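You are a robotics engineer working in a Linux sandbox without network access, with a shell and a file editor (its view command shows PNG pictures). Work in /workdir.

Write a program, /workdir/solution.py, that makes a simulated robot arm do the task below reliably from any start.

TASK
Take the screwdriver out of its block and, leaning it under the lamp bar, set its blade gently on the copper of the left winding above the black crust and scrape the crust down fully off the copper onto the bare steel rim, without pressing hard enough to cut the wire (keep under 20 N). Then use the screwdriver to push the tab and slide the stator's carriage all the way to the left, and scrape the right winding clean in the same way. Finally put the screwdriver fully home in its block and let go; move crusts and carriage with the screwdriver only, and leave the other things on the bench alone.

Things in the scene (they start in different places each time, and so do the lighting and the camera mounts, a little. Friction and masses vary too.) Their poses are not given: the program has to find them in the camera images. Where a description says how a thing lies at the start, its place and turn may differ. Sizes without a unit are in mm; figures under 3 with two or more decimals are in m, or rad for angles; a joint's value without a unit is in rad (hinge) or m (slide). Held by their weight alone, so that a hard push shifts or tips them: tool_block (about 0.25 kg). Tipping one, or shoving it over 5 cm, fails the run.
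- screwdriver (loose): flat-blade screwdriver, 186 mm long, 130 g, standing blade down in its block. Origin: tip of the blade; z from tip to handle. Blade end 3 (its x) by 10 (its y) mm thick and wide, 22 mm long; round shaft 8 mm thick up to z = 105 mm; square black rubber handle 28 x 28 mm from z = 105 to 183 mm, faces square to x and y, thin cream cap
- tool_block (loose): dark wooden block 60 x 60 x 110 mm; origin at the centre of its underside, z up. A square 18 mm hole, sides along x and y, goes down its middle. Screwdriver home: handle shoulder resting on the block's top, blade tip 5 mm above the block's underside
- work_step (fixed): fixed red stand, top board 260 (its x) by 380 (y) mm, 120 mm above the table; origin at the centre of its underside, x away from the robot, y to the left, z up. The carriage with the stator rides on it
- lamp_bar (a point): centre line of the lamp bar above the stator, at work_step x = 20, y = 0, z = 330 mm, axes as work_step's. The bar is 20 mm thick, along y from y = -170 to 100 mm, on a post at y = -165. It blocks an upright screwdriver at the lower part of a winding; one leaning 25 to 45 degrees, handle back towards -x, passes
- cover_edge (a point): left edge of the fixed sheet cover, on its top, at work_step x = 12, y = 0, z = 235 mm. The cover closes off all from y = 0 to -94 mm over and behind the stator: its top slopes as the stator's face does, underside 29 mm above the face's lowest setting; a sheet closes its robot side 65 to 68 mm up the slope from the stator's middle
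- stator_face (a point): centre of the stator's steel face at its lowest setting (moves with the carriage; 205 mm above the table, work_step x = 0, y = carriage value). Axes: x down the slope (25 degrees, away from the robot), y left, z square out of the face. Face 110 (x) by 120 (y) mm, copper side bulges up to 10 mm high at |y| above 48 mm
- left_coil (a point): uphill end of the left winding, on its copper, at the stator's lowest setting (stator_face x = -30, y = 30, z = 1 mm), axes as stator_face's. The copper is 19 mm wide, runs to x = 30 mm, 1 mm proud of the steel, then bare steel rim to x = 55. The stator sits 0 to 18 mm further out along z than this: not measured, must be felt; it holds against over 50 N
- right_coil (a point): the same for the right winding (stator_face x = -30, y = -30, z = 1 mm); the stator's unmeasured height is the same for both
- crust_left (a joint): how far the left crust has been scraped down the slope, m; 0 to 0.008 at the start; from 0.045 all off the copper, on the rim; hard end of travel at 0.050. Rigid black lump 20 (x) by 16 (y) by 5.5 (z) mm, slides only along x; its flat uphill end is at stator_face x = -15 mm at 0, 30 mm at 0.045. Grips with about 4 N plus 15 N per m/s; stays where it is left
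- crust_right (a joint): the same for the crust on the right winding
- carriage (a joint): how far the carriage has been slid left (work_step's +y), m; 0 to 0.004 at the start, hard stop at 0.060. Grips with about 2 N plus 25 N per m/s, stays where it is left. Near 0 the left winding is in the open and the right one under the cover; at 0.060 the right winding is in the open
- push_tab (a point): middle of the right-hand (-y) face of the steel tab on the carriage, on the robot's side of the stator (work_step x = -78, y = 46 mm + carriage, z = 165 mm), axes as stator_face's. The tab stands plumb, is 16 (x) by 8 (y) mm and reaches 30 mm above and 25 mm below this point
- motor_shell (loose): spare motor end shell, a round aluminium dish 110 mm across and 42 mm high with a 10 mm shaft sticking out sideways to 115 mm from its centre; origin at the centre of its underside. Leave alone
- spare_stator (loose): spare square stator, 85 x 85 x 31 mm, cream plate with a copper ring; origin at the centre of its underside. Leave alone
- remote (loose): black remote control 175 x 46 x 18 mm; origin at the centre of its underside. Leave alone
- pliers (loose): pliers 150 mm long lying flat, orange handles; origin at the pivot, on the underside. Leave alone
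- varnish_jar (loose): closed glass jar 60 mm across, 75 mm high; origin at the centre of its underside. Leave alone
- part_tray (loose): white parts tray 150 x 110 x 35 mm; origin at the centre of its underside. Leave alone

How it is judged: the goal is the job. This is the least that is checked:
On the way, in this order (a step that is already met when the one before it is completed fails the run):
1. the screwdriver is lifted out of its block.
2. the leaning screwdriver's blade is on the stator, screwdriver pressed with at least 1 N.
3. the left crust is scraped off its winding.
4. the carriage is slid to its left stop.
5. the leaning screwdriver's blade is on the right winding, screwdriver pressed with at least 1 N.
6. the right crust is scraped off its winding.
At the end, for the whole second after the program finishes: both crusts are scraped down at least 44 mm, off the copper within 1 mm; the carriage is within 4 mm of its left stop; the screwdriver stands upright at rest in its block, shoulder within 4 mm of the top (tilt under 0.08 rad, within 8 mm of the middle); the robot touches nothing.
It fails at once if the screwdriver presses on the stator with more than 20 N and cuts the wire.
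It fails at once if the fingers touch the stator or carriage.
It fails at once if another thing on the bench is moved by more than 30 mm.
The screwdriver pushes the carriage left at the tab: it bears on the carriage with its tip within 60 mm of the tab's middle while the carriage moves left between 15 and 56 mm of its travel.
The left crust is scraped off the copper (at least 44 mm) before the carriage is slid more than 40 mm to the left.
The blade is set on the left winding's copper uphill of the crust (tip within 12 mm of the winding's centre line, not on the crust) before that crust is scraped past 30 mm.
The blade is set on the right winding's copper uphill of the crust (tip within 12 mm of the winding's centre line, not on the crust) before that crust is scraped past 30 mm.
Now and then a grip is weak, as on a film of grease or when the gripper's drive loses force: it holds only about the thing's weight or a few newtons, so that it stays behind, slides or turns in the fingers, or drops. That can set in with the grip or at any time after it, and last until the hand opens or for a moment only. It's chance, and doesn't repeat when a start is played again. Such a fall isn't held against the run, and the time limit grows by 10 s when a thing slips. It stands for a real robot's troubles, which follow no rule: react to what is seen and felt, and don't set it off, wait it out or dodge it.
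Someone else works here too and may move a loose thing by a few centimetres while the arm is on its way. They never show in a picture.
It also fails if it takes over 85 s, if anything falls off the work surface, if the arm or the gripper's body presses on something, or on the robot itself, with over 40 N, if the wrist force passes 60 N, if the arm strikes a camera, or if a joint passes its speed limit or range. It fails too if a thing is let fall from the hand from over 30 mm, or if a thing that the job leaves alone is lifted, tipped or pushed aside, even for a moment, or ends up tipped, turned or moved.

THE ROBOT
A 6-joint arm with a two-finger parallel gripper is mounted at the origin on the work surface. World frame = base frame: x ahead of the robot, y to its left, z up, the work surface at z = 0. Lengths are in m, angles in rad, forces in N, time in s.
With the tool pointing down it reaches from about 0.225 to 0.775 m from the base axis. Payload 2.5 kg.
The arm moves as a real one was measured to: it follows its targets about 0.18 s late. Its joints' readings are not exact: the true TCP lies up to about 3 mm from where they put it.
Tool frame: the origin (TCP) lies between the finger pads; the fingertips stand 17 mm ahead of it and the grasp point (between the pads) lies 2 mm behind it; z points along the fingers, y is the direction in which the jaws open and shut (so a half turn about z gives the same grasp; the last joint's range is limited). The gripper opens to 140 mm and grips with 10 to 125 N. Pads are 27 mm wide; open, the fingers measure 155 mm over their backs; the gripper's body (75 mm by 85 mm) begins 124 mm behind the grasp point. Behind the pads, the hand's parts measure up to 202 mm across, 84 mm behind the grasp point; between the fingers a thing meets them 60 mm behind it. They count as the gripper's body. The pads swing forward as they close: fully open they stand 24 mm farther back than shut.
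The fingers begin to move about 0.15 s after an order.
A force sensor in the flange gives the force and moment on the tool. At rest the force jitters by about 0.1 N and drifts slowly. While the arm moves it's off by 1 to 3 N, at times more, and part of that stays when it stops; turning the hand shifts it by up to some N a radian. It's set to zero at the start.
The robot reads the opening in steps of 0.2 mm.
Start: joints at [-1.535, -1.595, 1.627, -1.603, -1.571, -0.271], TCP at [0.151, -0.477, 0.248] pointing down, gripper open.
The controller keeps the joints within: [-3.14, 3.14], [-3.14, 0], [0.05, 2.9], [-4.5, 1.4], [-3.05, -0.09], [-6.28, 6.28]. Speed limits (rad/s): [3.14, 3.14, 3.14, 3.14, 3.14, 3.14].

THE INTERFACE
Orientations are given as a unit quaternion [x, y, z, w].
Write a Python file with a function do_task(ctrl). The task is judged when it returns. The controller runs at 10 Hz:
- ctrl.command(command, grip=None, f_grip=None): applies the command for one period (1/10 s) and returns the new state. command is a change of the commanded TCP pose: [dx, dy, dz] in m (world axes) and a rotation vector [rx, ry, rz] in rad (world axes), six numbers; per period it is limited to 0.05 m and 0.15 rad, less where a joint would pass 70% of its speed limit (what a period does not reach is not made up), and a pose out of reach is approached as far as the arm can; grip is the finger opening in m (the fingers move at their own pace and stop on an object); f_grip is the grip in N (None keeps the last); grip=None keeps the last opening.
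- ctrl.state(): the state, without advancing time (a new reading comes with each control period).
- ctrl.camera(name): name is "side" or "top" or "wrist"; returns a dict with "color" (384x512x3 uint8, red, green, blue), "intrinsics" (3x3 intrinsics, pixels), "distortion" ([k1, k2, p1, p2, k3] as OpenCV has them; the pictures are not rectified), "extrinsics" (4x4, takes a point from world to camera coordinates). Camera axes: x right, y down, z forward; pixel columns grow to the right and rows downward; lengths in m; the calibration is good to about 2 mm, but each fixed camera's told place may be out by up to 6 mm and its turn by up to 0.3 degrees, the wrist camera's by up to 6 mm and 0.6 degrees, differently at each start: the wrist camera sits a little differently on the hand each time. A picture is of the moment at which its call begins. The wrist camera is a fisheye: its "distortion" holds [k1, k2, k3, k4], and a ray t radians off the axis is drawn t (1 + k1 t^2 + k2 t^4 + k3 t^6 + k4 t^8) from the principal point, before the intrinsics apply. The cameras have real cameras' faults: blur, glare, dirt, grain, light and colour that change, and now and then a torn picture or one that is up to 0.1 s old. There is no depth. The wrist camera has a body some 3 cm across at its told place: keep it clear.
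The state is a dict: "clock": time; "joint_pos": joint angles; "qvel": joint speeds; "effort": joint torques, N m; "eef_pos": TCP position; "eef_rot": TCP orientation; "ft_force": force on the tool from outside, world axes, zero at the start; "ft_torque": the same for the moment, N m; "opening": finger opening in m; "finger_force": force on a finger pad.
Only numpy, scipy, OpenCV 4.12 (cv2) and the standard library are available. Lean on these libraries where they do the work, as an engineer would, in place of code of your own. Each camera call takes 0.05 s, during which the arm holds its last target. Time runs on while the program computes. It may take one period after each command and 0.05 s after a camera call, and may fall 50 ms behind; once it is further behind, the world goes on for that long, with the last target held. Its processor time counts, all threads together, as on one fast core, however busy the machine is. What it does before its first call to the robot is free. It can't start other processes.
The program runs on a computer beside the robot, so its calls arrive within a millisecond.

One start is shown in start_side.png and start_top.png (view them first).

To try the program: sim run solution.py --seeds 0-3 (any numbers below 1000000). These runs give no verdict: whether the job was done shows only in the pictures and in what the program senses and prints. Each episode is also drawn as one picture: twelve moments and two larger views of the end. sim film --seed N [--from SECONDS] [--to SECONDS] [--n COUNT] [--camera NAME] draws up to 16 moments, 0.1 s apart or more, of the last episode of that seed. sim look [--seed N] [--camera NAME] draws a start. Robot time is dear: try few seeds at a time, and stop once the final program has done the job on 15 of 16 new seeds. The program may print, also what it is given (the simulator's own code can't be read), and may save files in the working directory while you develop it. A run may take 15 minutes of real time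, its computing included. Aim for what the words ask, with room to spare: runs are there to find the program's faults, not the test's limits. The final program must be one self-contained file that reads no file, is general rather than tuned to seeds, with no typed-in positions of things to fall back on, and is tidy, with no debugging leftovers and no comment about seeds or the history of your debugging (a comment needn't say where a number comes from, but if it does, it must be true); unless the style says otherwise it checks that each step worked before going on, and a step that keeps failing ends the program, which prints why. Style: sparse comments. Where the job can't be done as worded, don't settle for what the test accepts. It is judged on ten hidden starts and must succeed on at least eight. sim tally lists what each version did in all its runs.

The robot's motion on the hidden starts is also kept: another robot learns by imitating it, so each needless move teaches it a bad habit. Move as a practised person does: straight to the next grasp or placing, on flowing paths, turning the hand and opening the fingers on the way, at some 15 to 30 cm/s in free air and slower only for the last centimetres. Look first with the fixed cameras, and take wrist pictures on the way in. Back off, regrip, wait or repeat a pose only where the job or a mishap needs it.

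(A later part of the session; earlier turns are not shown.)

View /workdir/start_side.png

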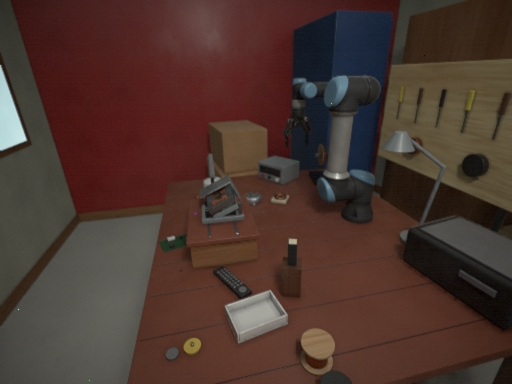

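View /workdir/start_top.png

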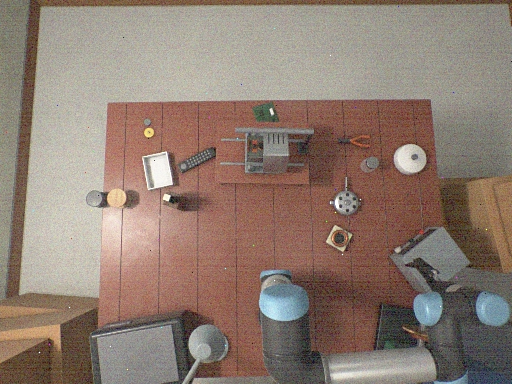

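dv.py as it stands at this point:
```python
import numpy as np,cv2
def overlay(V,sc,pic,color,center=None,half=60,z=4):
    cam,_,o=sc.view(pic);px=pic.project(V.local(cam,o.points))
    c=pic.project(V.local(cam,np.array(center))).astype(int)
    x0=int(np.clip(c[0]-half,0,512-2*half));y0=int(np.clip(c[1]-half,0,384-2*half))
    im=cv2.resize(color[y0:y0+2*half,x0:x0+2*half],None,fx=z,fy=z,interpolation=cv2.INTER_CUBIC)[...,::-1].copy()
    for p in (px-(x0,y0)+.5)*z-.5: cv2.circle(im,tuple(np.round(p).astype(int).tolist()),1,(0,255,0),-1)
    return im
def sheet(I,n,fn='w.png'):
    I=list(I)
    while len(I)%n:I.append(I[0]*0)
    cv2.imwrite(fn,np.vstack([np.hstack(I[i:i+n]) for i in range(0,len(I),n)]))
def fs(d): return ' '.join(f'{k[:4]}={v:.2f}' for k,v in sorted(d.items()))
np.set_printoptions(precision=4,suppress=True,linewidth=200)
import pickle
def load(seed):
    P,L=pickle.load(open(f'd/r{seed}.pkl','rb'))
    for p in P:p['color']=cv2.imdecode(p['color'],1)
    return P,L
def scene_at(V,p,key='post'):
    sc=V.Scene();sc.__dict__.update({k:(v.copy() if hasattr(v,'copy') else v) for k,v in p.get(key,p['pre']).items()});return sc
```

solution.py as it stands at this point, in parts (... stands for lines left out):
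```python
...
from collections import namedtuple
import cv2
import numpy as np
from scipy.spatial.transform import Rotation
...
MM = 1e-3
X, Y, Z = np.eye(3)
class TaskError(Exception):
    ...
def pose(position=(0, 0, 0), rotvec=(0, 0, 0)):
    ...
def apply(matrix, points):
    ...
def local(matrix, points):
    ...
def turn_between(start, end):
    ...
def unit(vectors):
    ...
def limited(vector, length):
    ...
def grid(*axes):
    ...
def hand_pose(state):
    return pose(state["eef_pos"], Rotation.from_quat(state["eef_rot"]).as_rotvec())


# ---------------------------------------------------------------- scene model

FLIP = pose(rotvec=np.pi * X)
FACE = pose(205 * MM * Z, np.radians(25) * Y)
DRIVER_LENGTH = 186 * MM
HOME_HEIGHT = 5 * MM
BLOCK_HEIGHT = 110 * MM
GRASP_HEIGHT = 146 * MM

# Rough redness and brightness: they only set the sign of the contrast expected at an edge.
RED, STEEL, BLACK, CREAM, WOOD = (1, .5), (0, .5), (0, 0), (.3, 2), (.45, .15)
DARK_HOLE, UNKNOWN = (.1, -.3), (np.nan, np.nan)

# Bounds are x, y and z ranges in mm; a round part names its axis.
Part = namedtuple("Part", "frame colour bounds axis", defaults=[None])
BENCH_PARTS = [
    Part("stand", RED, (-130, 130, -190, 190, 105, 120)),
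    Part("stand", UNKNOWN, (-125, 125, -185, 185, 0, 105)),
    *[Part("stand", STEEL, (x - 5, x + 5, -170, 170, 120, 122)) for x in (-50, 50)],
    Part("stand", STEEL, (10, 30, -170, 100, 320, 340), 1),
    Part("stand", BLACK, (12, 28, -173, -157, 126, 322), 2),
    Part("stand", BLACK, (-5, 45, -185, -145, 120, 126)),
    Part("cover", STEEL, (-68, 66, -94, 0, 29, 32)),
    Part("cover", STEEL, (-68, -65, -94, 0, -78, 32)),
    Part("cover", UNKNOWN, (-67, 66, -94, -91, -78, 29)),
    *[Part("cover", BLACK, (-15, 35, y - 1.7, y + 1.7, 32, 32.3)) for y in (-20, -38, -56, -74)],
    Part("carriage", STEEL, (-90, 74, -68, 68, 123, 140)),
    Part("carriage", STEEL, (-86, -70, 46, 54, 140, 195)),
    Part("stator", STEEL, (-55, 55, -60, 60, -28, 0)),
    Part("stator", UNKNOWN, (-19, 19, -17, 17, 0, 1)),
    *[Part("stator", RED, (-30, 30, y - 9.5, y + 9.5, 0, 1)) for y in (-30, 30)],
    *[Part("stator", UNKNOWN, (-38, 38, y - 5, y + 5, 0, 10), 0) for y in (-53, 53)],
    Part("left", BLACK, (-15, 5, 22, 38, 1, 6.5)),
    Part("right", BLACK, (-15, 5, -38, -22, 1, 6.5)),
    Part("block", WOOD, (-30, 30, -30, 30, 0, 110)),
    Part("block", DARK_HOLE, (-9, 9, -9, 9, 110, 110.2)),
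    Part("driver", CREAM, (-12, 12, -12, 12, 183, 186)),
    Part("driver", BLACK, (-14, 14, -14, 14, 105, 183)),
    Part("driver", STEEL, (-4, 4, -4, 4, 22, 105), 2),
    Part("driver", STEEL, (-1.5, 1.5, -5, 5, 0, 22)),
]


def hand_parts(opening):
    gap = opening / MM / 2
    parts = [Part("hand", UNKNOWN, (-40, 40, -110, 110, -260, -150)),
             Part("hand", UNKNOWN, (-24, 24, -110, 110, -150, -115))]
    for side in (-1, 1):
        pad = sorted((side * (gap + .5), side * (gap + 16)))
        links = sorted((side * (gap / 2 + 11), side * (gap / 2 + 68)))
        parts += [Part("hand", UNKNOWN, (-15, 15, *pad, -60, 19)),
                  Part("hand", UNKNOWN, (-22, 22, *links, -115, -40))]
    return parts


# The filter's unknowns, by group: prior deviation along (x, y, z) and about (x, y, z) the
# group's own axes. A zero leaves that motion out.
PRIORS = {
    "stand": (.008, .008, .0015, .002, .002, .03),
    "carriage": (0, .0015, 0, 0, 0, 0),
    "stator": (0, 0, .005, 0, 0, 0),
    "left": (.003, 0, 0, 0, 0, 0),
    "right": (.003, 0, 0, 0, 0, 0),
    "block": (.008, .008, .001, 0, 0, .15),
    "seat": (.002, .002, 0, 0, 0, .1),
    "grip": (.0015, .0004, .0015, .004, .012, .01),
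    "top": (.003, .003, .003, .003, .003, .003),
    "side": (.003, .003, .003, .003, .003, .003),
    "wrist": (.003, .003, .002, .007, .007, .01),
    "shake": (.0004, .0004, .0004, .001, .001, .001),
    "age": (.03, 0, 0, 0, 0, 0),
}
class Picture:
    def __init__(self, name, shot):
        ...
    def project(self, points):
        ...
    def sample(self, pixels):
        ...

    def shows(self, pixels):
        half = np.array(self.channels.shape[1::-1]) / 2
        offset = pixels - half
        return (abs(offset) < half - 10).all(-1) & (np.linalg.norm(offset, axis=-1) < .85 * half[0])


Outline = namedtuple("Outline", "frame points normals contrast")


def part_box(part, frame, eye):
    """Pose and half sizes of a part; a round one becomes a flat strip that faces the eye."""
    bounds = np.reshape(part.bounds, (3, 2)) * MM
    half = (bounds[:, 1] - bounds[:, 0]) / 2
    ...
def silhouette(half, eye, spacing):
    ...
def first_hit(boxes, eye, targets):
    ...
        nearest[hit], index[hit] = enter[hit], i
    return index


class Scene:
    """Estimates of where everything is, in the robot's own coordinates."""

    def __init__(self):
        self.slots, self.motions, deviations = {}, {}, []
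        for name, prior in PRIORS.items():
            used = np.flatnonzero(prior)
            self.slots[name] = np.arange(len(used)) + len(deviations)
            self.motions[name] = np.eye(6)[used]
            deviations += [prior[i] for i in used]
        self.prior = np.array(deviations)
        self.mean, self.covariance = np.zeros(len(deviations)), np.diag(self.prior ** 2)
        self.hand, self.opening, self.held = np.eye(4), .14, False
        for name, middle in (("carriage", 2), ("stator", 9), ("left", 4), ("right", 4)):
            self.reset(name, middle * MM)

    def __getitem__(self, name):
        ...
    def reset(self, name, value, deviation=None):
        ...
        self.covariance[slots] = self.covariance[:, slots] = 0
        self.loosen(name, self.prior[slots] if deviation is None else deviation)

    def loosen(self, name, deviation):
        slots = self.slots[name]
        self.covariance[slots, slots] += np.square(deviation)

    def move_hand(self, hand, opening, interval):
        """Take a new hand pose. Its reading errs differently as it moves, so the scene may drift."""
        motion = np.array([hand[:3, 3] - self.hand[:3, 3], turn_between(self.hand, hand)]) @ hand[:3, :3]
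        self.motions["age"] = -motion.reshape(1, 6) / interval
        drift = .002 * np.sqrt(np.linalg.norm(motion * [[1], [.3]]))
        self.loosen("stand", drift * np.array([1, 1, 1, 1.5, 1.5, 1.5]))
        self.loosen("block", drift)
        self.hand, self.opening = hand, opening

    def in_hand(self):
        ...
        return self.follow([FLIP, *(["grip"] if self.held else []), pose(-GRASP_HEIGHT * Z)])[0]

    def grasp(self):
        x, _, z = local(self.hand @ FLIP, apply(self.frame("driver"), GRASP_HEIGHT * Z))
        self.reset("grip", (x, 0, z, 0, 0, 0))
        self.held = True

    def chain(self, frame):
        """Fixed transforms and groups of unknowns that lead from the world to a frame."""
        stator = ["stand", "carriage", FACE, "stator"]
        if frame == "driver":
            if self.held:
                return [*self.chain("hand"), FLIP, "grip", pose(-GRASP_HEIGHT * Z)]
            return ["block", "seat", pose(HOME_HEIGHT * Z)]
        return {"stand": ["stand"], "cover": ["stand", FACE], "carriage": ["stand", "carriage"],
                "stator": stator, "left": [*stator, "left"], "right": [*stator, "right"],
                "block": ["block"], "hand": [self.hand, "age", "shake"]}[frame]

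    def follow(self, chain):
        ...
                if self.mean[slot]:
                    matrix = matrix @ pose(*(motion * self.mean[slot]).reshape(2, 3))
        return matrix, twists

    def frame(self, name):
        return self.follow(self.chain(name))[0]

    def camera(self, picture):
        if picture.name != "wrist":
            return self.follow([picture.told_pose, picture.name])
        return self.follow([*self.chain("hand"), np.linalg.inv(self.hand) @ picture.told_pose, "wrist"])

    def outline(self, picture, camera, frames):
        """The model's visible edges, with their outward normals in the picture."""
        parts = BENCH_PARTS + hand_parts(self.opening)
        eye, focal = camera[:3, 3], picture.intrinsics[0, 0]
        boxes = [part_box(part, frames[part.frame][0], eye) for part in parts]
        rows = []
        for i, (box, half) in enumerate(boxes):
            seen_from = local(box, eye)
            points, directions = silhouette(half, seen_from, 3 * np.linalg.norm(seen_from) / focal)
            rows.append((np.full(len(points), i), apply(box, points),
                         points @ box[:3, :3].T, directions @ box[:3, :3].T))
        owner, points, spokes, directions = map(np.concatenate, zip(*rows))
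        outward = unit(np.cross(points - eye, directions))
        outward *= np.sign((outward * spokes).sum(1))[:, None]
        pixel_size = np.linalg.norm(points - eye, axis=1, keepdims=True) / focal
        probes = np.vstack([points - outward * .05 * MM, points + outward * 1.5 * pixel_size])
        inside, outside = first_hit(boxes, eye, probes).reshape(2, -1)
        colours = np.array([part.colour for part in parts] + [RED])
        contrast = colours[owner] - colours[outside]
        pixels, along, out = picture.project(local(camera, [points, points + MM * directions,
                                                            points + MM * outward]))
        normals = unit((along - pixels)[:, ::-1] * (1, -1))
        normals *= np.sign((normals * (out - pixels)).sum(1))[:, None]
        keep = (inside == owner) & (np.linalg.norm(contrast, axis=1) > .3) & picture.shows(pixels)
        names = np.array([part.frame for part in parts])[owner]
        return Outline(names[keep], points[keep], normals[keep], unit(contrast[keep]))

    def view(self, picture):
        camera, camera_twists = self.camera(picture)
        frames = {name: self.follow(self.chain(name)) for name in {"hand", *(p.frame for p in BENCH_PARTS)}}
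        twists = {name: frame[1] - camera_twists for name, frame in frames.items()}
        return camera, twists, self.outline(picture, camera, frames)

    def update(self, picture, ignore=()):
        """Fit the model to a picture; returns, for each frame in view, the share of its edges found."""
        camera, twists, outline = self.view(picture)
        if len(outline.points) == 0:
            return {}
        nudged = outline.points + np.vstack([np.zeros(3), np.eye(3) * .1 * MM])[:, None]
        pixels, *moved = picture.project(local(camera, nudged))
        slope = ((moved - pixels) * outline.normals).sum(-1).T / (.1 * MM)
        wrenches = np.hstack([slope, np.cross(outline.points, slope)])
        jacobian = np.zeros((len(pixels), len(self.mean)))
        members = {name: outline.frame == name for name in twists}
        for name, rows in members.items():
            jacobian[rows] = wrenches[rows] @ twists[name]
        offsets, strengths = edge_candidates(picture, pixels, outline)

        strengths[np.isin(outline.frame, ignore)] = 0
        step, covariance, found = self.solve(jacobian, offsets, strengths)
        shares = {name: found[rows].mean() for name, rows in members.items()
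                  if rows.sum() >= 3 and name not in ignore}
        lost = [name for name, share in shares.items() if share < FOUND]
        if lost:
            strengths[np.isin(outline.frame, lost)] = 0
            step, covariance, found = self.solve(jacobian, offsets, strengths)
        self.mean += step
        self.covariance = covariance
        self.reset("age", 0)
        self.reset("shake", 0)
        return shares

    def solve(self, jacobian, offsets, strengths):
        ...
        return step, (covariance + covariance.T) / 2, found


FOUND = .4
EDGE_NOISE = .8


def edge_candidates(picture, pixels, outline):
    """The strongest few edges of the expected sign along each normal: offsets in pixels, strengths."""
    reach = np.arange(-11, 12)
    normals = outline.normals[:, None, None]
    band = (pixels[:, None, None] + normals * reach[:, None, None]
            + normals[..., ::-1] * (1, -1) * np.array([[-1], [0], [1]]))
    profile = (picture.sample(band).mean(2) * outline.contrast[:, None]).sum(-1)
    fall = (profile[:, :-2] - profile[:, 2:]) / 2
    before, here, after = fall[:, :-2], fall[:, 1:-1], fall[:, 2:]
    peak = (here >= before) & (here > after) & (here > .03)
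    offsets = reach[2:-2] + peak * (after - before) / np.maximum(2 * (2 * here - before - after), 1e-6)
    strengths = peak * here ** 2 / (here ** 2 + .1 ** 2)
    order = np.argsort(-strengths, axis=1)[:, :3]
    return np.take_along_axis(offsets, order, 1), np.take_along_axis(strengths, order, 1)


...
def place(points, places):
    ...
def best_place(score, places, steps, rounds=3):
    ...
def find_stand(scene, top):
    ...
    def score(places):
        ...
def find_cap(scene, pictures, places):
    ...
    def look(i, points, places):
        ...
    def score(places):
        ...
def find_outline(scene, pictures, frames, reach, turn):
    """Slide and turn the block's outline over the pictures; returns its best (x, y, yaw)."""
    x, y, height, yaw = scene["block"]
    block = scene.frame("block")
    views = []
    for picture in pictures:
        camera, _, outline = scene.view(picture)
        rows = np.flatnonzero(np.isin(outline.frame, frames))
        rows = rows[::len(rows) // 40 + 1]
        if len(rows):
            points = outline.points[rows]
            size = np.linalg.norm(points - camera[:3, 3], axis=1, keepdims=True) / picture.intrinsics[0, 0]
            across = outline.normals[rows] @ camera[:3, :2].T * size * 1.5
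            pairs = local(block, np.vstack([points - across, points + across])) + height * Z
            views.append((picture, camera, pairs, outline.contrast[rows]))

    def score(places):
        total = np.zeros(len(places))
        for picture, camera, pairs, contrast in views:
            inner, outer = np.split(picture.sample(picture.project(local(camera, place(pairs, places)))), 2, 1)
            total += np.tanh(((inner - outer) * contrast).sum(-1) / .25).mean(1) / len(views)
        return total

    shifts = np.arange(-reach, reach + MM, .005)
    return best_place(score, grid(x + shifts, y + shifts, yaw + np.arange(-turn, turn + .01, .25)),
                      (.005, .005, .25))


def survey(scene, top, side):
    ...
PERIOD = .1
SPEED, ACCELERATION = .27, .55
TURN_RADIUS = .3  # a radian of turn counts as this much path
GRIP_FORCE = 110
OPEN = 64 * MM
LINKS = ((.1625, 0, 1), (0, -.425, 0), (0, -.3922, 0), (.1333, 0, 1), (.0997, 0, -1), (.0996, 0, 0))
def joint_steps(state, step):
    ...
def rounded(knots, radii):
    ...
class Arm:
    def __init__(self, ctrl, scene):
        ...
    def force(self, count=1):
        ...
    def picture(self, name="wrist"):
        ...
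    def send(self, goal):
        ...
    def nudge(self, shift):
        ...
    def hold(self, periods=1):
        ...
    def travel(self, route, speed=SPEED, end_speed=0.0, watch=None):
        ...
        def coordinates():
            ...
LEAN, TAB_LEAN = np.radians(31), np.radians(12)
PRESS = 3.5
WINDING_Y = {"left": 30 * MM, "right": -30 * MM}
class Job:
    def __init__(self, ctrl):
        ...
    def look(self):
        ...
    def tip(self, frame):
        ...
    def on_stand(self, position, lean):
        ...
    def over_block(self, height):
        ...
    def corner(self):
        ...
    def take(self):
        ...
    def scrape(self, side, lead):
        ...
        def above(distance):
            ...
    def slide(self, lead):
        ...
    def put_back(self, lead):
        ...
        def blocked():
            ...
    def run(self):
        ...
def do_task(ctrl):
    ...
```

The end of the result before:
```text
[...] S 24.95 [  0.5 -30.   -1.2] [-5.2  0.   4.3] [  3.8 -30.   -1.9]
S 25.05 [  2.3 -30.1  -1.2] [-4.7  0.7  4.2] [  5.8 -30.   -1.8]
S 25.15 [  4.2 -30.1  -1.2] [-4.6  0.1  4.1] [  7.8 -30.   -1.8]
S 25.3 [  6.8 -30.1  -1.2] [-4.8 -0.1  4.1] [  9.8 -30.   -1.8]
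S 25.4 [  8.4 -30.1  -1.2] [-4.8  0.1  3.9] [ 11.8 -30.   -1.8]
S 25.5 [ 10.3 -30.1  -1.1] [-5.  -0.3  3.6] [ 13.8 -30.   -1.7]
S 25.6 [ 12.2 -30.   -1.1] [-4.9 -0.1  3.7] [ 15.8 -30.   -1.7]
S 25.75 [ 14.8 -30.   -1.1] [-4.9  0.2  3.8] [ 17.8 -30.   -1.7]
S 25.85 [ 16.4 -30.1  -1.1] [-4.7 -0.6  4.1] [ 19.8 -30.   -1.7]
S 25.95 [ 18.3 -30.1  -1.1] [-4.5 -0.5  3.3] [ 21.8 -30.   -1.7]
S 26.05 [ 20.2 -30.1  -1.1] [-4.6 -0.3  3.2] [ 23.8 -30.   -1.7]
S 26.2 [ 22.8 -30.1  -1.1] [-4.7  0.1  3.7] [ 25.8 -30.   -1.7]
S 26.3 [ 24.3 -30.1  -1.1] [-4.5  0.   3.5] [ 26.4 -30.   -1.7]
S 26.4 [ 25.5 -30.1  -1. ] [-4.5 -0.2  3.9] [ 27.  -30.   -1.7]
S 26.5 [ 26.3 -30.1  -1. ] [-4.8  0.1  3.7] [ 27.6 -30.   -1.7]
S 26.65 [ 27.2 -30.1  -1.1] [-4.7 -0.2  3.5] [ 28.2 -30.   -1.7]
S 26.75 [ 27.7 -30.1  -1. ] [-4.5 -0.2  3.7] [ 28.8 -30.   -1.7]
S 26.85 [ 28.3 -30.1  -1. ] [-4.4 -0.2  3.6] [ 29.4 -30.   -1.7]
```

```bash
cd /workdir; python3 - <<'E'
s=open('vision.py').read()
a=s.index('def hand_parts');b=s.index("# The filter's unknowns")
s=s[:a]+'''def hand_parts(opening):
    gap = opening / MM / 2
    reach = np.sqrt(100 ** 2 - (gap - 5) ** 2) - 83
    parts = [Part("hand", UNKNOWN, (-38, 38, -110, 110, -260, -164))]
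    for side in (-1, 1):
        pad, finger, links = (sorted(side * np.array(span)) for span in (
            (gap, gap + 6.5), (gap + 1, gap + 20), (gap / 2 + 10, gap / 2 + 68)))
        parts += [Part("hand", BLACK, (-13.5, 13.5, *pad, reach - 50, reach)),
                  Part("hand", UNKNOWN, (-19, 19, *finger, reach - 75, reach - 38)),
                  Part("hand", UNKNOWN, (-22, 22, *links, -150, reach - 55))]
    return parts


'''+s[b:]
s=s.replace('''    Part("block", WOOD, (-30, 30, -30, 30, 0, 110)),
''','''    Part("block", WOOD, (-30, 30, -30, 30, 0, 109.8)),
    Part("block", END_GRAIN, (-30, 30, -30, 30, 109.8, 110)),
''')
s=s.replace("DARK_HOLE, UNKNOWN = (.1, -.3), (np.nan, np.nan)","END_GRAIN, DARK_HOLE, UNKNOWN = (.45, .5), (.45, -.3), (np.nan, np.nan)")
s=s.replace('"frame points normals contrast"','"frame points normals contrast unsigned"')
s=s.replace('''        return Outline(names[keep], points[keep], normals[keep], unit(contrast[keep]))''','''        fickle = (WOOD, END_GRAIN, *([CREAM, BLACK] if self.held else []))
        unsigned = np.array([p.frame in ("block", "driver") and p.colour in fickle for p in parts])[owner]
        return Outline(*(column[keep] for column in (names, points, normals, unit(contrast), unsigned)))''')
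s=s.replace('''    profile = (picture.sample(band).mean(2) * outline.contrast[:, None]).sum(-1)
    fall = (profile[:, :-2] - profile[:, 2:]) / 2
''','''    profile = picture.sample(band).mean(2)
    fall = edge_strength((profile[:, :-2] - profile[:, 2:]) / 2, outline.contrast[:, None], outline.unsigned[:, None])
''')
s=s.replace('''def edge_candidates''','''def edge_strength(change, contrast, unsigned):
    return np.where(unsigned, np.hypot(change[..., 0], change[..., 1]), (change * contrast).sum(-1))


def edge_candidates''')
s=s.replace("views.append((picture, camera, pairs, outline.contrast[rows]))","views.append((picture, camera, pairs, outline.contrast[rows], outline.unsigned[rows]))")
s=s.replace("for picture, camera, pairs, contrast in views","for picture, camera, pairs, *expected in views").replace("np.tanh(((inner - outer) * contrast).sum(-1) / .25)","np.tanh(edge_strength(inner - outer, *expected) / .25)")
s=s.replace('"grip": (.0015, .0004, .0015, .004, .012, .01)','"grip": (.0015, .0002, .001, .002, .004, .004)')
s=s.replace("drift = .002 * np.sqrt(np.linalg.norm(motion * [[1], [.3]]))","drift = .0025 * np.sqrt(np.linalg.norm(motion * [[1], [.3]]) + MM)")
open('vision.py','w').write(s)
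E
cat > rp.py <<'E'
# replay the filter up to the first touch
import vision as V,sys
from dv import *
def replay(seed,tmax,verbose=False,times=()):
    P,L=load(seed);sc=V.Scene();sc.hand=P[0]['pre']['hand'];V.survey(sc,V.Picture('top',P[0]),V.Picture('side',P[1]))
    pics={p['t']:p for p in P[2:] if p['name']=='wrist'};t0=0;I=[]
    for _,s in L:
        if s['clock']>tmax:break
        sc.move_hand(V.hand_pose(s),s['opening'],s['clock']-t0);t0=s['clock'];p=pics.get(t0)
        if p:
            if p['pre']['held'] and not sc.held: sc.grasp()
            pic=V.Picture('wrist',p);r=sc.update(pic)
            if verbose:print('%.2f'%p['t'],*[n[:2]+str((sc[n]*1000).round(1).tolist()).replace(',','') for n in ('stand','block','grip' if sc.held else 'seat','wrist','stator','carriage','left')],fs(r))
            if any(-.075<t-t0<=.075 for t in times):I.append(overlay(V,sc,pic,p['color'],V.apply(sc.hand,[0,0,.05]),50,6))
    if I:sheet(I,3)
    return sc,L
if __name__=='__main__':
    sc,L=replay(sys.argv[1],7.3,True,(1.6,2.3,4,5.05,5.95,7))
    for _,s in L:
        if s['clock'] in (9.2,14.05): sc.hand=V.hand_pose(s);print(V.local(sc.frame('stator'),sc.frame('driver')[:3,3])*1000)
E
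python3 rp.py 3 | awk 'NR%3==0||NR>40'
```

View /workdir/w.png

```text
0.50 st[581.8 60.2 0.2 -0.0 -0.1 36.9] bl[394.5 -283.6 0.3 -290.3] se[0.0 -0.1 -15.5] wr[1.0 0.3 0.6 2.6 0.4 10.0] st13.1 ca2.8 le3.8 bloc=0.90 driv=1.00 hand=0.89
0.95 st[582.2 61.2 0.0 -0.1 -0.4 37.0] bl[395.1 -284.8 -0.8 -262.1] se[0.7 1.3 -93.3] wr[0.8 0.9 3.4 5.1 -2.0 10.4] st13.1 ca2.7 le3.8 bloc=0.93 driv=0.79 hand=0.93 stan=0.96
1.40 st[581.9 62.5 -0.4 0.4 -0.1 35.1] bl[395.8 -284.6 -2.6 -259.3] se[0.7 1.3 -79.4] wr[0.6 0.6 3.9 3.9 -1.5 9.7] st13.0 ca2.6 le3.8 bloc=1.00 carr=0.85 cove=0.61 driv=0.73 hand=1.00 stan=0.94
1.85 st[581.5 63.4 -1.3 0.5 0.2 32.1] bl[396.5 -284.7 -3.0 -260.0] se[0.5 1.0 -66.0] wr[0.3 0.6 4.1 4.0 -0.8 8.5] st12.4 ca2.3 le3.9 bloc=0.92 carr=0.85 cove=0.44 driv=0.67 hand=0.15 stan=0.88 stat=0.56
2.30 st[581.7 61.6 -1.6 1.1 0.9 29.4] bl[395.7 -286.7 -3.7 -262.5] se[0.4 0.8 -50.1] wr[0.1 0.8 4.4 5.1 -0.2 7.7] st12.3 ca2.3 le3.9 bloc=0.89 carr=0.31 cove=0.19 driv=0.77 hand=1.00 stan=0.98 stat=0.00
2.75 st[582.1 62.0 -2.1 1.5 0.9 30.5] bl[395.8 -286.6 -4.2 -262.0] se[0.3 0.6 -35.7] wr[0.2 0.8 4.8 5.3 -0.5 7.8] st12.4 ca2.3 le3.9 bloc=0.90 carr=0.25 cove=0.00 driv=0.78 hand=1.00 stan=0.96
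3.70 st[582.1 62.2 -2.8 1.9 0.7 31.8] bl[396.1 -286.1 -4.5 -263.1] gr[-2.9 -0.0 -4.9 0.1 5.3 -0.2] wr[0.1 0.9 4.7 5.8 -0.4 7.9] st12.4 ca2.2 le3.9 bloc=0.94 carr=0.28 cove=0.00 driv=0.98 hand=0.50 stan=0.98
4.15 st[582.2 62.7 -3.0 2.2 0.9 33.1] bl[396.3 -285.7 -4.6 -264.3] gr[-2.9 -0.0 -4.7 0.2 6.2 -0.4] wr[0.1 1.0 4.8 6.1 -0.1 8.0] st12.3 ca2.2 le3.9 bloc=0.91 carr=0.28 cove=0.24 driv=0.25 hand=0.50 stan=0.98 stat=0.45
4.60 st[582.0 62.5 -3.8 3.6 -0.8 36.2] bl[396.7 -285.2 -5.4 -265.3] gr[-2.7 -0.0 -4.5 0.2 4.7 -0.5] wr[-0.0 0.9 4.8 5.8 0.4 8.5] st11.6 ca2.2 le2.9 bloc=0.81 carr=0.38 cove=0.54 driv=0.12 hand=0.00 left=0.67 stan=0.82 stat=0.90
5.05 st[581.9 60.4 -2.4 2.3 -2.7 37.9] bl[397.6 -285.9 -4.7 -266.7] gr[-2.8 -0.0 -4.6 0.9 6.9 -0.5] wr[0.1 1.0 4.7 6.1 -0.1 9.5] st11.5 ca1.2 le3.2 bloc=0.86 carr=0.95 cove=0.54 driv=0.86 hand=1.00 left=0.50 stan=0.82 stat=0.86
5.50 st[582.1 59.1 -0.1 1.7 -3.7 39.6] bl[397.8 -285.8 -4.5 -267.6] gr[-2.9 -0.0 -4.6 1.1 7.1 -1.2] wr[0.2 1.1 4.7 6.2 -0.6 10.3] st11.7 ca0.7 le3.2 carr=0.95 cove=0.76 driv=0.22 hand=0.50 left=0.80 stan=0.80 stat=0.91
5.95 st[582.9 58.5 0.9 0.9 -3.8 41.1] bl[397.9 -285.7 -4.5 -268.3] gr[-2.9 -0.0 -4.5 1.1 7.3 -1.3] wr[0.3 1.1 4.7 6.2 -0.6 11.1] st11.8 ca0.7 le3.2 cove=0.99 driv=0.88 hand=0.00 left=0.60 stan=0.84 stat=0.80
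6.40 st[584.0 58.8 1.1 0.6 -4.6 42.2] bl[397.9 -285.5 -4.5 -268.7] gr[-2.8 0.0 -4.4 1.0 7.2 -1.2] wr[0.2 1.1 4.7 6.2 -0.4 11.6] st11.8 ca1.2 le3.5 carr=1.00 cove=1.00 driv=0.91 hand=0.50 left=0.58 stan=0.86 stat=0.76
6.70 st[584.4 58.5 0.8 0.5 -5.1 42.6] bl[398.0 -285.6 -4.5 -268.9] gr[-2.8 0.0 -4.3 1.1 7.2 -1.0] wr[0.2 1.1 4.7 6.2 -0.2 11.8] st11.8 ca1.4 le3.7 carr=1.00 cove=0.98 driv=0.95 hand=0.33 left=0.58 stan=0.85 stat=0.79
6.85 st[584.6 58.4 0.5 0.4 -5.3 42.8] bl[398.0 -285.6 -4.5 -268.9] gr[-2.8 0.0 -4.3 1.1 7.2 -0.9] wr[0.2 1.1 4.7 6.2 -0.1 11.8] st11.7 ca1.5 le3.7 carr=1.00 cove=0.97 driv=0.95 hand=0.33 left=0.58 stan=0.85 stat=0.79
7.00 st[584.7 58.3 0.3 0.4 -5.4 42.9] bl[398.0 -285.6 -4.5 -269.0] gr[-2.8 0.0 -4.3 1.1 7.2 -0.8] wr[0.2 1.1 4.7 6.2 -0.1 11.9] st11.7 ca1.6 le3.8 carr=1.00 cove=0.97 driv=0.95 hand=0.33 left=0.50 stan=0.84 stat=0.79
7.15 st[584.8 58.2 0.1 0.3 -5.5 43.0] bl[398.0 -285.6 -4.5 -269.0] gr[-2.7 0.0 -4.2 1.1 7.3 -0.7] wr[0.2 1.1 4.7 6.2 -0.0 12.0] st11.7 ca1.7 le3.8 carr=1.00 cove=0.97 driv=0.95 hand=0.17 left=0.58 stan=0.83 stat=0.79
[-17.7167  31.8266  -0.8975]
[38.3577 31.5361 -1.6131]
```

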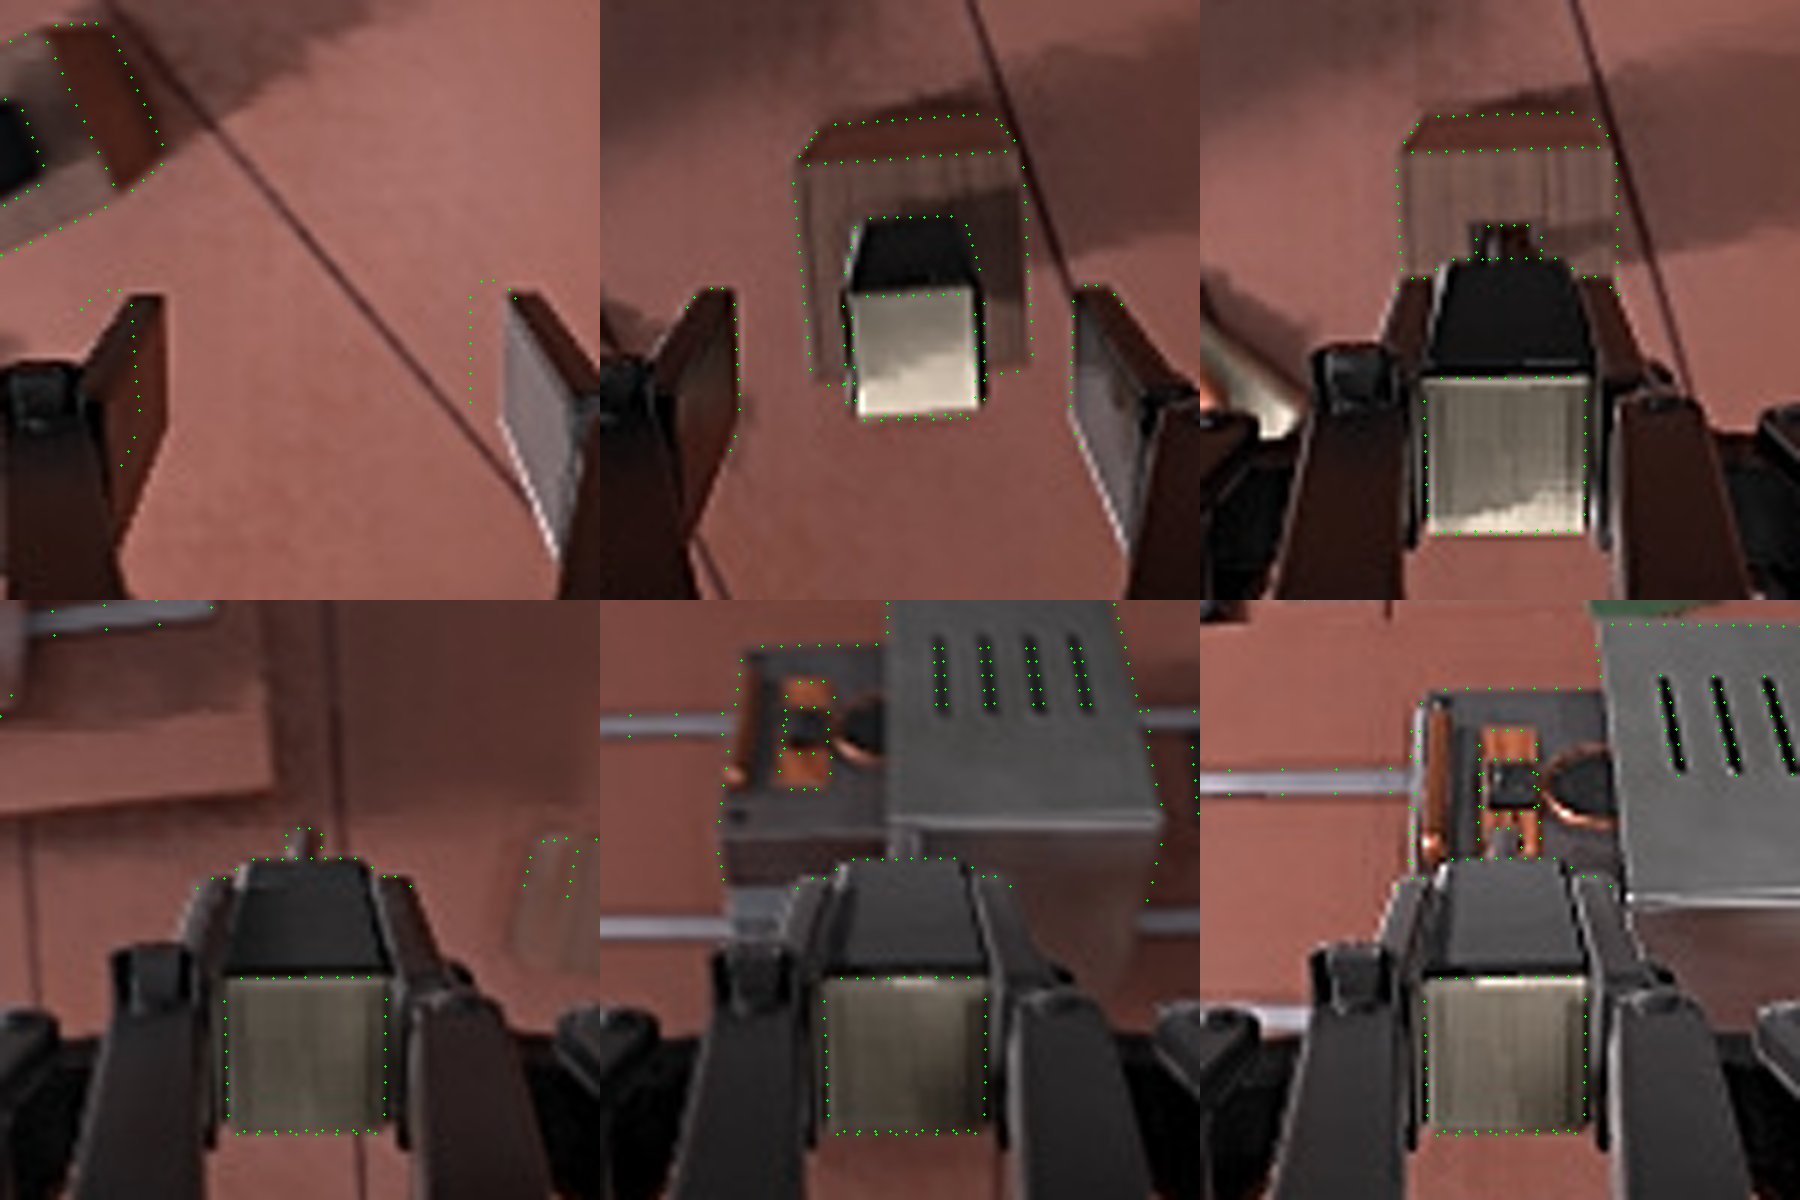

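```bash
cd /workdir; python3 -c "
import vision as V
from dv import *
P,L=load(3)
for p in P[2:50]:
    M=np.linalg.inv(p['extrinsics']@p['pre']['hand']);print(p['t'],(M[:3,3]*1000).round(1),(-p['pre']['motions']['age'][0]).round(3))
print([ (s['clock'],round(s['opening']*1000,1),round(s['finger_force'])) for _,s in L[:40]])
"
```

```text
0.2 [  66.4    0.2 -206.9] [-0.    -0.001 -0.    -0.    -0.    -0.004]
0.35 [  66.3    0.2 -206.9] [-0.007 -0.02  -0.002 -0.    -0.001 -0.073]
0.5 [  66.4    0.2 -206.9] [-0.021 -0.073 -0.007 -0.     0.001 -0.252]
0.65 [  66.3    0.2 -206.9] [-0.03  -0.13  -0.012  0.     0.    -0.44 ]
0.8 [  66.3    0.2 -206.9] [-0.026 -0.174 -0.016 -0.     0.001 -0.573]
0.95 [  66.4    0.2 -206.9] [-0.012 -0.189 -0.017 -0.     0.001 -0.61 ]
1.1 [  66.1   14.6 -205.8] [ 0.004 -0.194 -0.017  0.     0.    -0.542]
1.25 [  66.4    0.2 -206.9] [ 0.019 -0.198 -0.017  0.    -0.    -0.514]
1.4 [  66.4    0.2 -206.9] [ 0.035 -0.198 -0.017  0.     0.    -0.533]
1.55 [  64.7    7.5 -206.4] [ 0.053 -0.195 -0.017  0.     0.    -0.566]
1.7 [  66.4    0.2 -206.9] [ 0.07  -0.189 -0.017  0.    -0.001 -0.592]
1.85 [  60.9   14.  -206.6] [ 0.088 -0.18  -0.012 -0.002  0.005 -0.607]
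2.0 [  66.4    0.2 -206.9] [ 0.093 -0.156  0.06  -0.     0.002 -0.556]
2.15 [  66.3    0.2 -206.9] [ 0.05  -0.076  0.164  0.002 -0.004 -0.291]
2.3 [  66.4    0.2 -206.9] [ 0.015 -0.021  0.182  0.002 -0.003 -0.102]
2.45 [  66.4    0.2 -206.9] [ 0.003 -0.003  0.155  0.    -0.001 -0.046]
2.6 [  66.4    0.3 -213.6] [ 0.     0.001  0.117  0.    -0.    -0.034]
2.75 [  66.4    0.2 -206.9] [-0.001  0.     0.076  0.    -0.    -0.031]
3.4 [  66.4    0.2 -206.9] [-0.001 -0.001 -0.002  0.003 -0.004 -0.001]
3.55 [  66.4    0.2 -206.9] [-0.001 -0.001 -0.025  0.004 -0.004 -0.005]
3.7 [  66.3    0.2 -206.9] [-0.    -0.    -0.065  0.002 -0.    -0.014]
3.85 [  66.4    0.2 -206.9] [ 0.002  0.002 -0.155  0.     0.009 -0.032]
4.0 [  66.3    0.2 -206.9] [ 0.004  0.003 -0.236 -0.002  0.02  -0.05 ]
4.15 [  66.8    0.8 -190.2] [ 0.002 -0.001 -0.263 -0.     0.028 -0.06 ]
4.3 [  67.4    2.2 -199.1] [-0.003 -0.034 -0.259  0.009  0.077 -0.111]
4.45 [  68.4    4.7 -200.6] [-0.013 -0.109 -0.215  0.029  0.182 -0.219]
4.6 [  71.2   12.3 -197.6] [-0.017 -0.173 -0.142  0.046  0.266 -0.304]
4.75 [  66.3    0.2 -206.9] [-0.008 -0.196 -0.103  0.051  0.302 -0.336]
4.9 [  66.4    0.2 -206.9] [ 0.007 -0.202 -0.087  0.05   0.313 -0.331]
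5.05 [  66.4    0.2 -206.9] [ 0.026 -0.208 -0.072  0.043  0.315 -0.287]
5.2 [  66.9    7.1 -204.8] [ 0.044 -0.213 -0.054  0.032  0.316 -0.225]
5.35 [  66.4    0.2 -206.9] [ 0.06  -0.217 -0.035  0.021  0.314 -0.155]
5.5 [  66.1    7.2 -206. ] [ 0.07  -0.22  -0.014  0.01   0.31  -0.086]
5.65 [  66.3    0.2 -206.9] [ 0.076 -0.221  0.    -0.     0.303 -0.036]
5.8 [  65.5   14.  -206. ] [ 0.077 -0.22   0.008 -0.002  0.301 -0.017]
5.95 [  66.4    0.2 -206.9] [ 0.071 -0.204  0.021  0.001  0.284 -0.012]
6.1 [  66.8    8.9 -212.1] [ 0.041 -0.155  0.084  0.006  0.215 -0.007]
6.25 [  66.4    0.2 -206.9] [ 0.001 -0.074  0.133  0.006  0.098 -0.002]
6.4 [  66.3    0.2 -206.9] [-0.016 -0.023  0.125  0.     0.028 -0.   ]
6.55 [  66.4    0.2 -206.9] [-0.016 -0.006  0.091 -0.001  0.007 -0.002]
6.7 [  66.9    0.3 -209.6] [-0.01  -0.001  0.052 -0.     0.001 -0.002]
6.85 [  66.3    0.2 -206.9] [-0.003 -0.     0.018 -0.001  0.002 -0.001]
7.0 [  66.4    0.2 -206.9] [-0.001 -0.     0.007  0.     0.001 -0.001]
7.15 [  66.4    0.2 -206.9] [-0.001  0.     0.004 -0.     0.     0.   ]
9.4 [  66.4    0.2 -206.9] [ 0.001 -0.     0.006 -0.     0.004 -0.001]
9.85 [  66.     0.2 -207.4] [ 0.01  -0.     0.016  0.     0.    -0.   ]
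10.3 [  66.3    0.2 -206.9] [ 0.011  0.     0.016  0.    -0.    -0.   ]
10.75 [  65.6    0.2 -208. ] [ 0.011 -0.     0.016  0.    -0.     0.   ]
[(0.2, 140.1, 0), (0.35, 117.7, 0), (0.5, 80.2, 0), (0.65, 63.9, 0), (0.8, 63.9, 0), (0.95, 63.9, 0), (1.1, 63.9, 0), (1.25, 63.9, 0), (1.4, 63.9, 0), (1.55, 63.9, 0), (1.7, 63.9, 0), (1.85, 63.9, 0), (2.0, 63.9, 0), (2.15, 63.9, 0), (2.3, 63.9, 0), (2.45, 63.9, 0), (2.6, 63.9, 0), (2.75, 63.9, 0), (2.9, 63.9, 0), (3.0, 54.0, 0), (3.1, 29.2, 0), (3.2, 26.0, 107), (3.3, 26.0, 107), (3.4, 26.0, 107), (3.55, 26.0, 107), (3.7, 26.0, 107), (3.85, 26.0, 107), (4.0, 26.0, 107), (4.15, 26.0, 107), (4.3, 26.0, 107), (4.45, 26.0, 107), (4.6, 26.0, 107), (4.75, 26.0, 107), (4.9, 26.0, 107), (5.05, 26.0, 107), (5.2, 26.0, 107), (5.35, 26.0, 107), (5.5, 26.0, 107), (5.65, 26.0, 107), (5.8, 26.0, 107)]
```

```bash
cd /workdir; python3 - <<'E'
s=open('vision.py').read()
s=s.replace('    "age": (.03, 0, 0, 0, 0, 0),\n','').replace('        self.reset("age", 0)\n','')
s=s.replace('''        motion = np.array([hand[:3, 3] - self.hand[:3, 3], turn_between(self.hand, hand)]) @ hand[:3, :3]
        self.motions["age"] = -motion.reshape(1, 6) / interval
        drift = .0025 * np.sqrt(np.linalg.norm(motion * [[1], [.3]]) + MM)
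''','''        motion = np.r_[hand[:3, 3] - self.hand[:3, 3], .3 * turn_between(self.hand, hand)]
        drift = .002 * np.sqrt(np.linalg.norm(motion) + MM)
''').replace("hand, opening, interval)","hand, opening)")
s=s.replace('def chain(self, frame):','def chain(self, frame, hand):').replace('[*self.chain("hand"), FLIP','[hand, "shake", FLIP').replace('[self.hand, "age", "shake"]','[hand, "shake"]')
s=s.replace('self.follow(self.chain(name))[0]','self.follow(self.chain(name, self.hand))[0]')
s=s.replace('''        return self.follow([*self.chain("hand"), np.linalg.inv(self.hand) @ picture.told_pose, "wrist"])''','''        return self.follow([self.hand_at(picture), "shake", self.mount, "wrist"])''')
s=s.replace('''    def camera(self, picture):''','''    def hand_at(self, picture):
        """A late wrist picture comes with the camera pose of its own moment."""
        return picture.told_pose @ np.linalg.inv(self.mount) if picture.name == "wrist" else self.hand

    def camera(self, picture):''')
s=s.replace('''        frames = {name: self.follow(self.chain(name)) for name in {"hand", *(p.frame for p in BENCH_PARTS)}}''','''        hand = self.hand_at(picture)
        frames = {name: self.follow(self.chain(name, hand)) for name in FRAMES}''')
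s=s.replace("\n\n\ndef hand_parts",'\nFRAMES = sorted({"hand", *(part.frame for part in BENCH_PARTS)})\n\n\ndef hand_parts')
s=s.replace("def __init__(self):\n        self.slots","def __init__(self, hand, mount):\n        self.slots").replace("self.hand, self.opening, self.held = np.eye(4), .14, False","self.hand, self.mount, self.opening, self.held = hand, mount, .14, False")
s=s.replace("gap = opening / MM / 2","gap = max(opening / MM / 2, 14)")
open('vision.py','w').write(s)
s=open('rp.py').read()
s=s.replace("sc=V.Scene();sc.hand=P[0]['pre']['hand']","w=[p for p in P if p['name']=='wrist'][0];sc=V.Scene(w['pre']['hand'],np.linalg.inv(w['extrinsics']@w['pre']['hand']))").replace(",s['clock']-t0)",")")
open('rp.py','w').write(s)
E
sed -i 's/sc=V.Scene();sc.__dict/sc=V.Scene(0,0);sc.__dict/' dv.py; python3 rp.py 3 | awk 'NR%3==0||NR>42'
```

```text
0.50 st[581.9 60.8 0.2 0.0 -0.1 36.8] bl[394.6 -282.9 0.3 -287.2] se[-0.1 -0.1 -20.6] wr[0.9 0.4 0.7 2.7 1.1 10.4] st13.1 ca2.8 le3.8 bloc=0.90 driv=1.00 hand=0.89
0.95 st[582.4 62.3 0.2 -0.0 -0.3 36.8] bl[395.5 -283.8 -0.6 -258.6] se[0.7 1.4 -95.1] wr[0.9 1.0 3.4 5.5 -2.1 12.3] st13.1 ca2.7 le3.8 bloc=0.90 driv=0.79 hand=0.93 stan=0.93
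1.40 st[582.4 63.0 -0.4 0.5 -0.1 34.9] bl[396.3 -284.1 -2.2 -257.4] se[0.6 1.2 -81.4] wr[0.7 0.8 4.2 4.7 -2.2 11.4] st13.0 ca2.5 le3.8 bloc=0.94 carr=0.85 cove=0.62 driv=0.75 hand=1.00 stan=0.96
1.85 st[582.1 63.4 -1.5 0.5 0.1 31.5] bl[396.7 -284.6 -2.9 -259.9] se[0.3 0.9 -67.3] wr[0.5 0.8 4.7 5.0 -1.7 10.1] st12.4 ca2.2 le3.9 bloc=0.90 carr=0.85 cove=0.46 driv=0.67 hand=1.00 stan=0.90 stat=0.56
2.30 st[582.3 61.4 -2.4 1.0 0.4 29.8] bl[396.3 -286.5 -3.4 -262.7] se[0.3 0.8 -49.0] wr[0.2 1.1 4.7 6.1 -0.4 11.0] st12.1 ca2.2 le3.9 bloc=0.90 carr=0.31 cove=0.16 driv=0.77 hand=1.00 stan=0.98 stat=0.33
2.75 st[582.4 61.4 -3.2 1.4 0.3 30.6] bl[396.0 -286.8 -4.4 -263.4] se[0.3 0.7 -31.1] wr[0.1 1.1 4.8 6.2 0.1 10.9] st12.2 ca2.2 le3.9 bloc=0.90 carr=0.25 cove=0.00 driv=0.78 hand=1.00 stan=0.98
3.70 st[582.7 61.6 -3.3 1.7 0.3 31.6] bl[396.1 -286.3 -4.3 -264.6] gr[-3.0 0.0 -4.9 0.1 4.8 -0.3] wr[0.1 1.2 4.8 6.6 -0.0 10.9] st12.2 ca2.2 le3.9 bloc=0.94 carr=0.28 cove=0.00 driv=1.00 hand=0.33 stan=0.98
4.15 st[582.8 62.0 -3.4 1.9 0.4 32.7] bl[396.3 -285.9 -4.5 -265.8] gr[-3.0 0.0 -4.8 0.4 6.4 -0.6] wr[0.0 1.2 4.8 6.8 0.3 10.9] st12.0 ca2.1 le4.0 bloc=0.94 carr=0.24 cove=0.22 driv=0.93 hand=1.00 stan=0.98 stat=0.60
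4.60 st[582.8 61.9 -3.7 2.5 -1.0 34.9] bl[396.7 -285.4 -4.9 -266.8] gr[-3.0 0.1 -4.6 0.8 8.0 -0.8] wr[-0.1 1.2 4.7 6.7 1.0 11.2] st11.5 ca2.2 le2.9 bloc=0.91 carr=0.43 cove=0.54 driv=0.93 hand=0.83 left=0.67 stan=0.82 stat=0.90
5.05 st[582.7 61.3 -2.4 0.9 -2.6 36.9] bl[397.7 -285.4 -4.6 -268.0] gr[-3.0 0.1 -4.6 1.3 8.9 -0.8] wr[-0.0 1.1 4.7 6.4 0.7 12.0] st11.5 ca1.3 le3.1 bloc=0.95 carr=0.95 cove=0.53 driv=0.88 hand=0.83 left=0.40 stan=0.80 stat=0.86
5.50 st[583.0 59.7 -0.3 0.9 -3.8 37.8] bl[397.9 -285.3 -4.5 -268.8] gr[-2.9 0.1 -4.6 1.8 8.6 -1.3] wr[0.2 1.1 4.7 6.4 -0.0 12.7] st11.7 ca0.8 le3.1 carr=0.95 cove=0.76 driv=0.87 hand=1.00 left=0.80 stan=0.83 stat=0.91
5.95 st[583.6 58.9 0.6 0.8 -4.1 38.6] bl[397.9 -285.3 -4.5 -269.4] gr[-2.9 0.1 -4.5 1.9 8.6 -1.7] wr[0.3 1.1 4.7 6.5 -0.2 13.3] st11.8 ca0.8 le3.2 cove=0.97 driv=0.89 hand=0.00 left=0.60 stan=0.87 stat=0.82
6.40 st[584.2 58.7 0.6 0.6 -4.5 39.6] bl[397.9 -285.3 -4.5 -269.7] gr[-2.9 0.1 -4.4 1.8 8.4 -1.7] wr[0.2 1.1 4.7 6.5 -0.2 13.6] st11.7 ca1.2 le3.5 carr=1.00 cove=1.00 driv=0.91 hand=0.50 left=0.58 stan=0.87 stat=0.74
6.85 st[584.7 58.3 0.1 0.5 -5.1 40.4] bl[397.8 -285.3 -4.5 -269.9] gr[-2.8 0.1 -4.3 1.7 8.3 -1.6] wr[0.2 1.1 4.7 6.5 0.1 13.8] st11.7 ca1.6 le3.7 carr=1.00 cove=0.97 driv=0.95 hand=0.33 left=0.58 stan=0.84 stat=0.79
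7.00 st[584.8 58.2 -0.1 0.5 -5.1 40.5] bl[397.8 -285.4 -4.5 -269.9] gr[-2.8 0.1 -4.3 1.7 8.2 -1.5] wr[0.2 1.1 4.7 6.5 0.1 13.9] st11.7 ca1.7 le3.7 carr=1.00 cove=0.97 driv=0.95 hand=0.33 left=0.50 stan=0.84 stat=0.79
7.15 st[584.9 58.1 -0.2 0.5 -5.2 40.6] bl[397.8 -285.4 -4.5 -270.0] gr[-2.8 0.1 -4.3 1.6 8.2 -1.4] wr[0.2 1.1 4.7 6.5 0.1 13.9] st11.7 ca1.8 le3.8 carr=1.00 cove=0.97 driv=0.95 hand=0.33 left=0.58 stan=0.83 stat=0.79
[-18.0695  32.0401  -0.9264]
[38.0058 31.8677 -1.6253]
```

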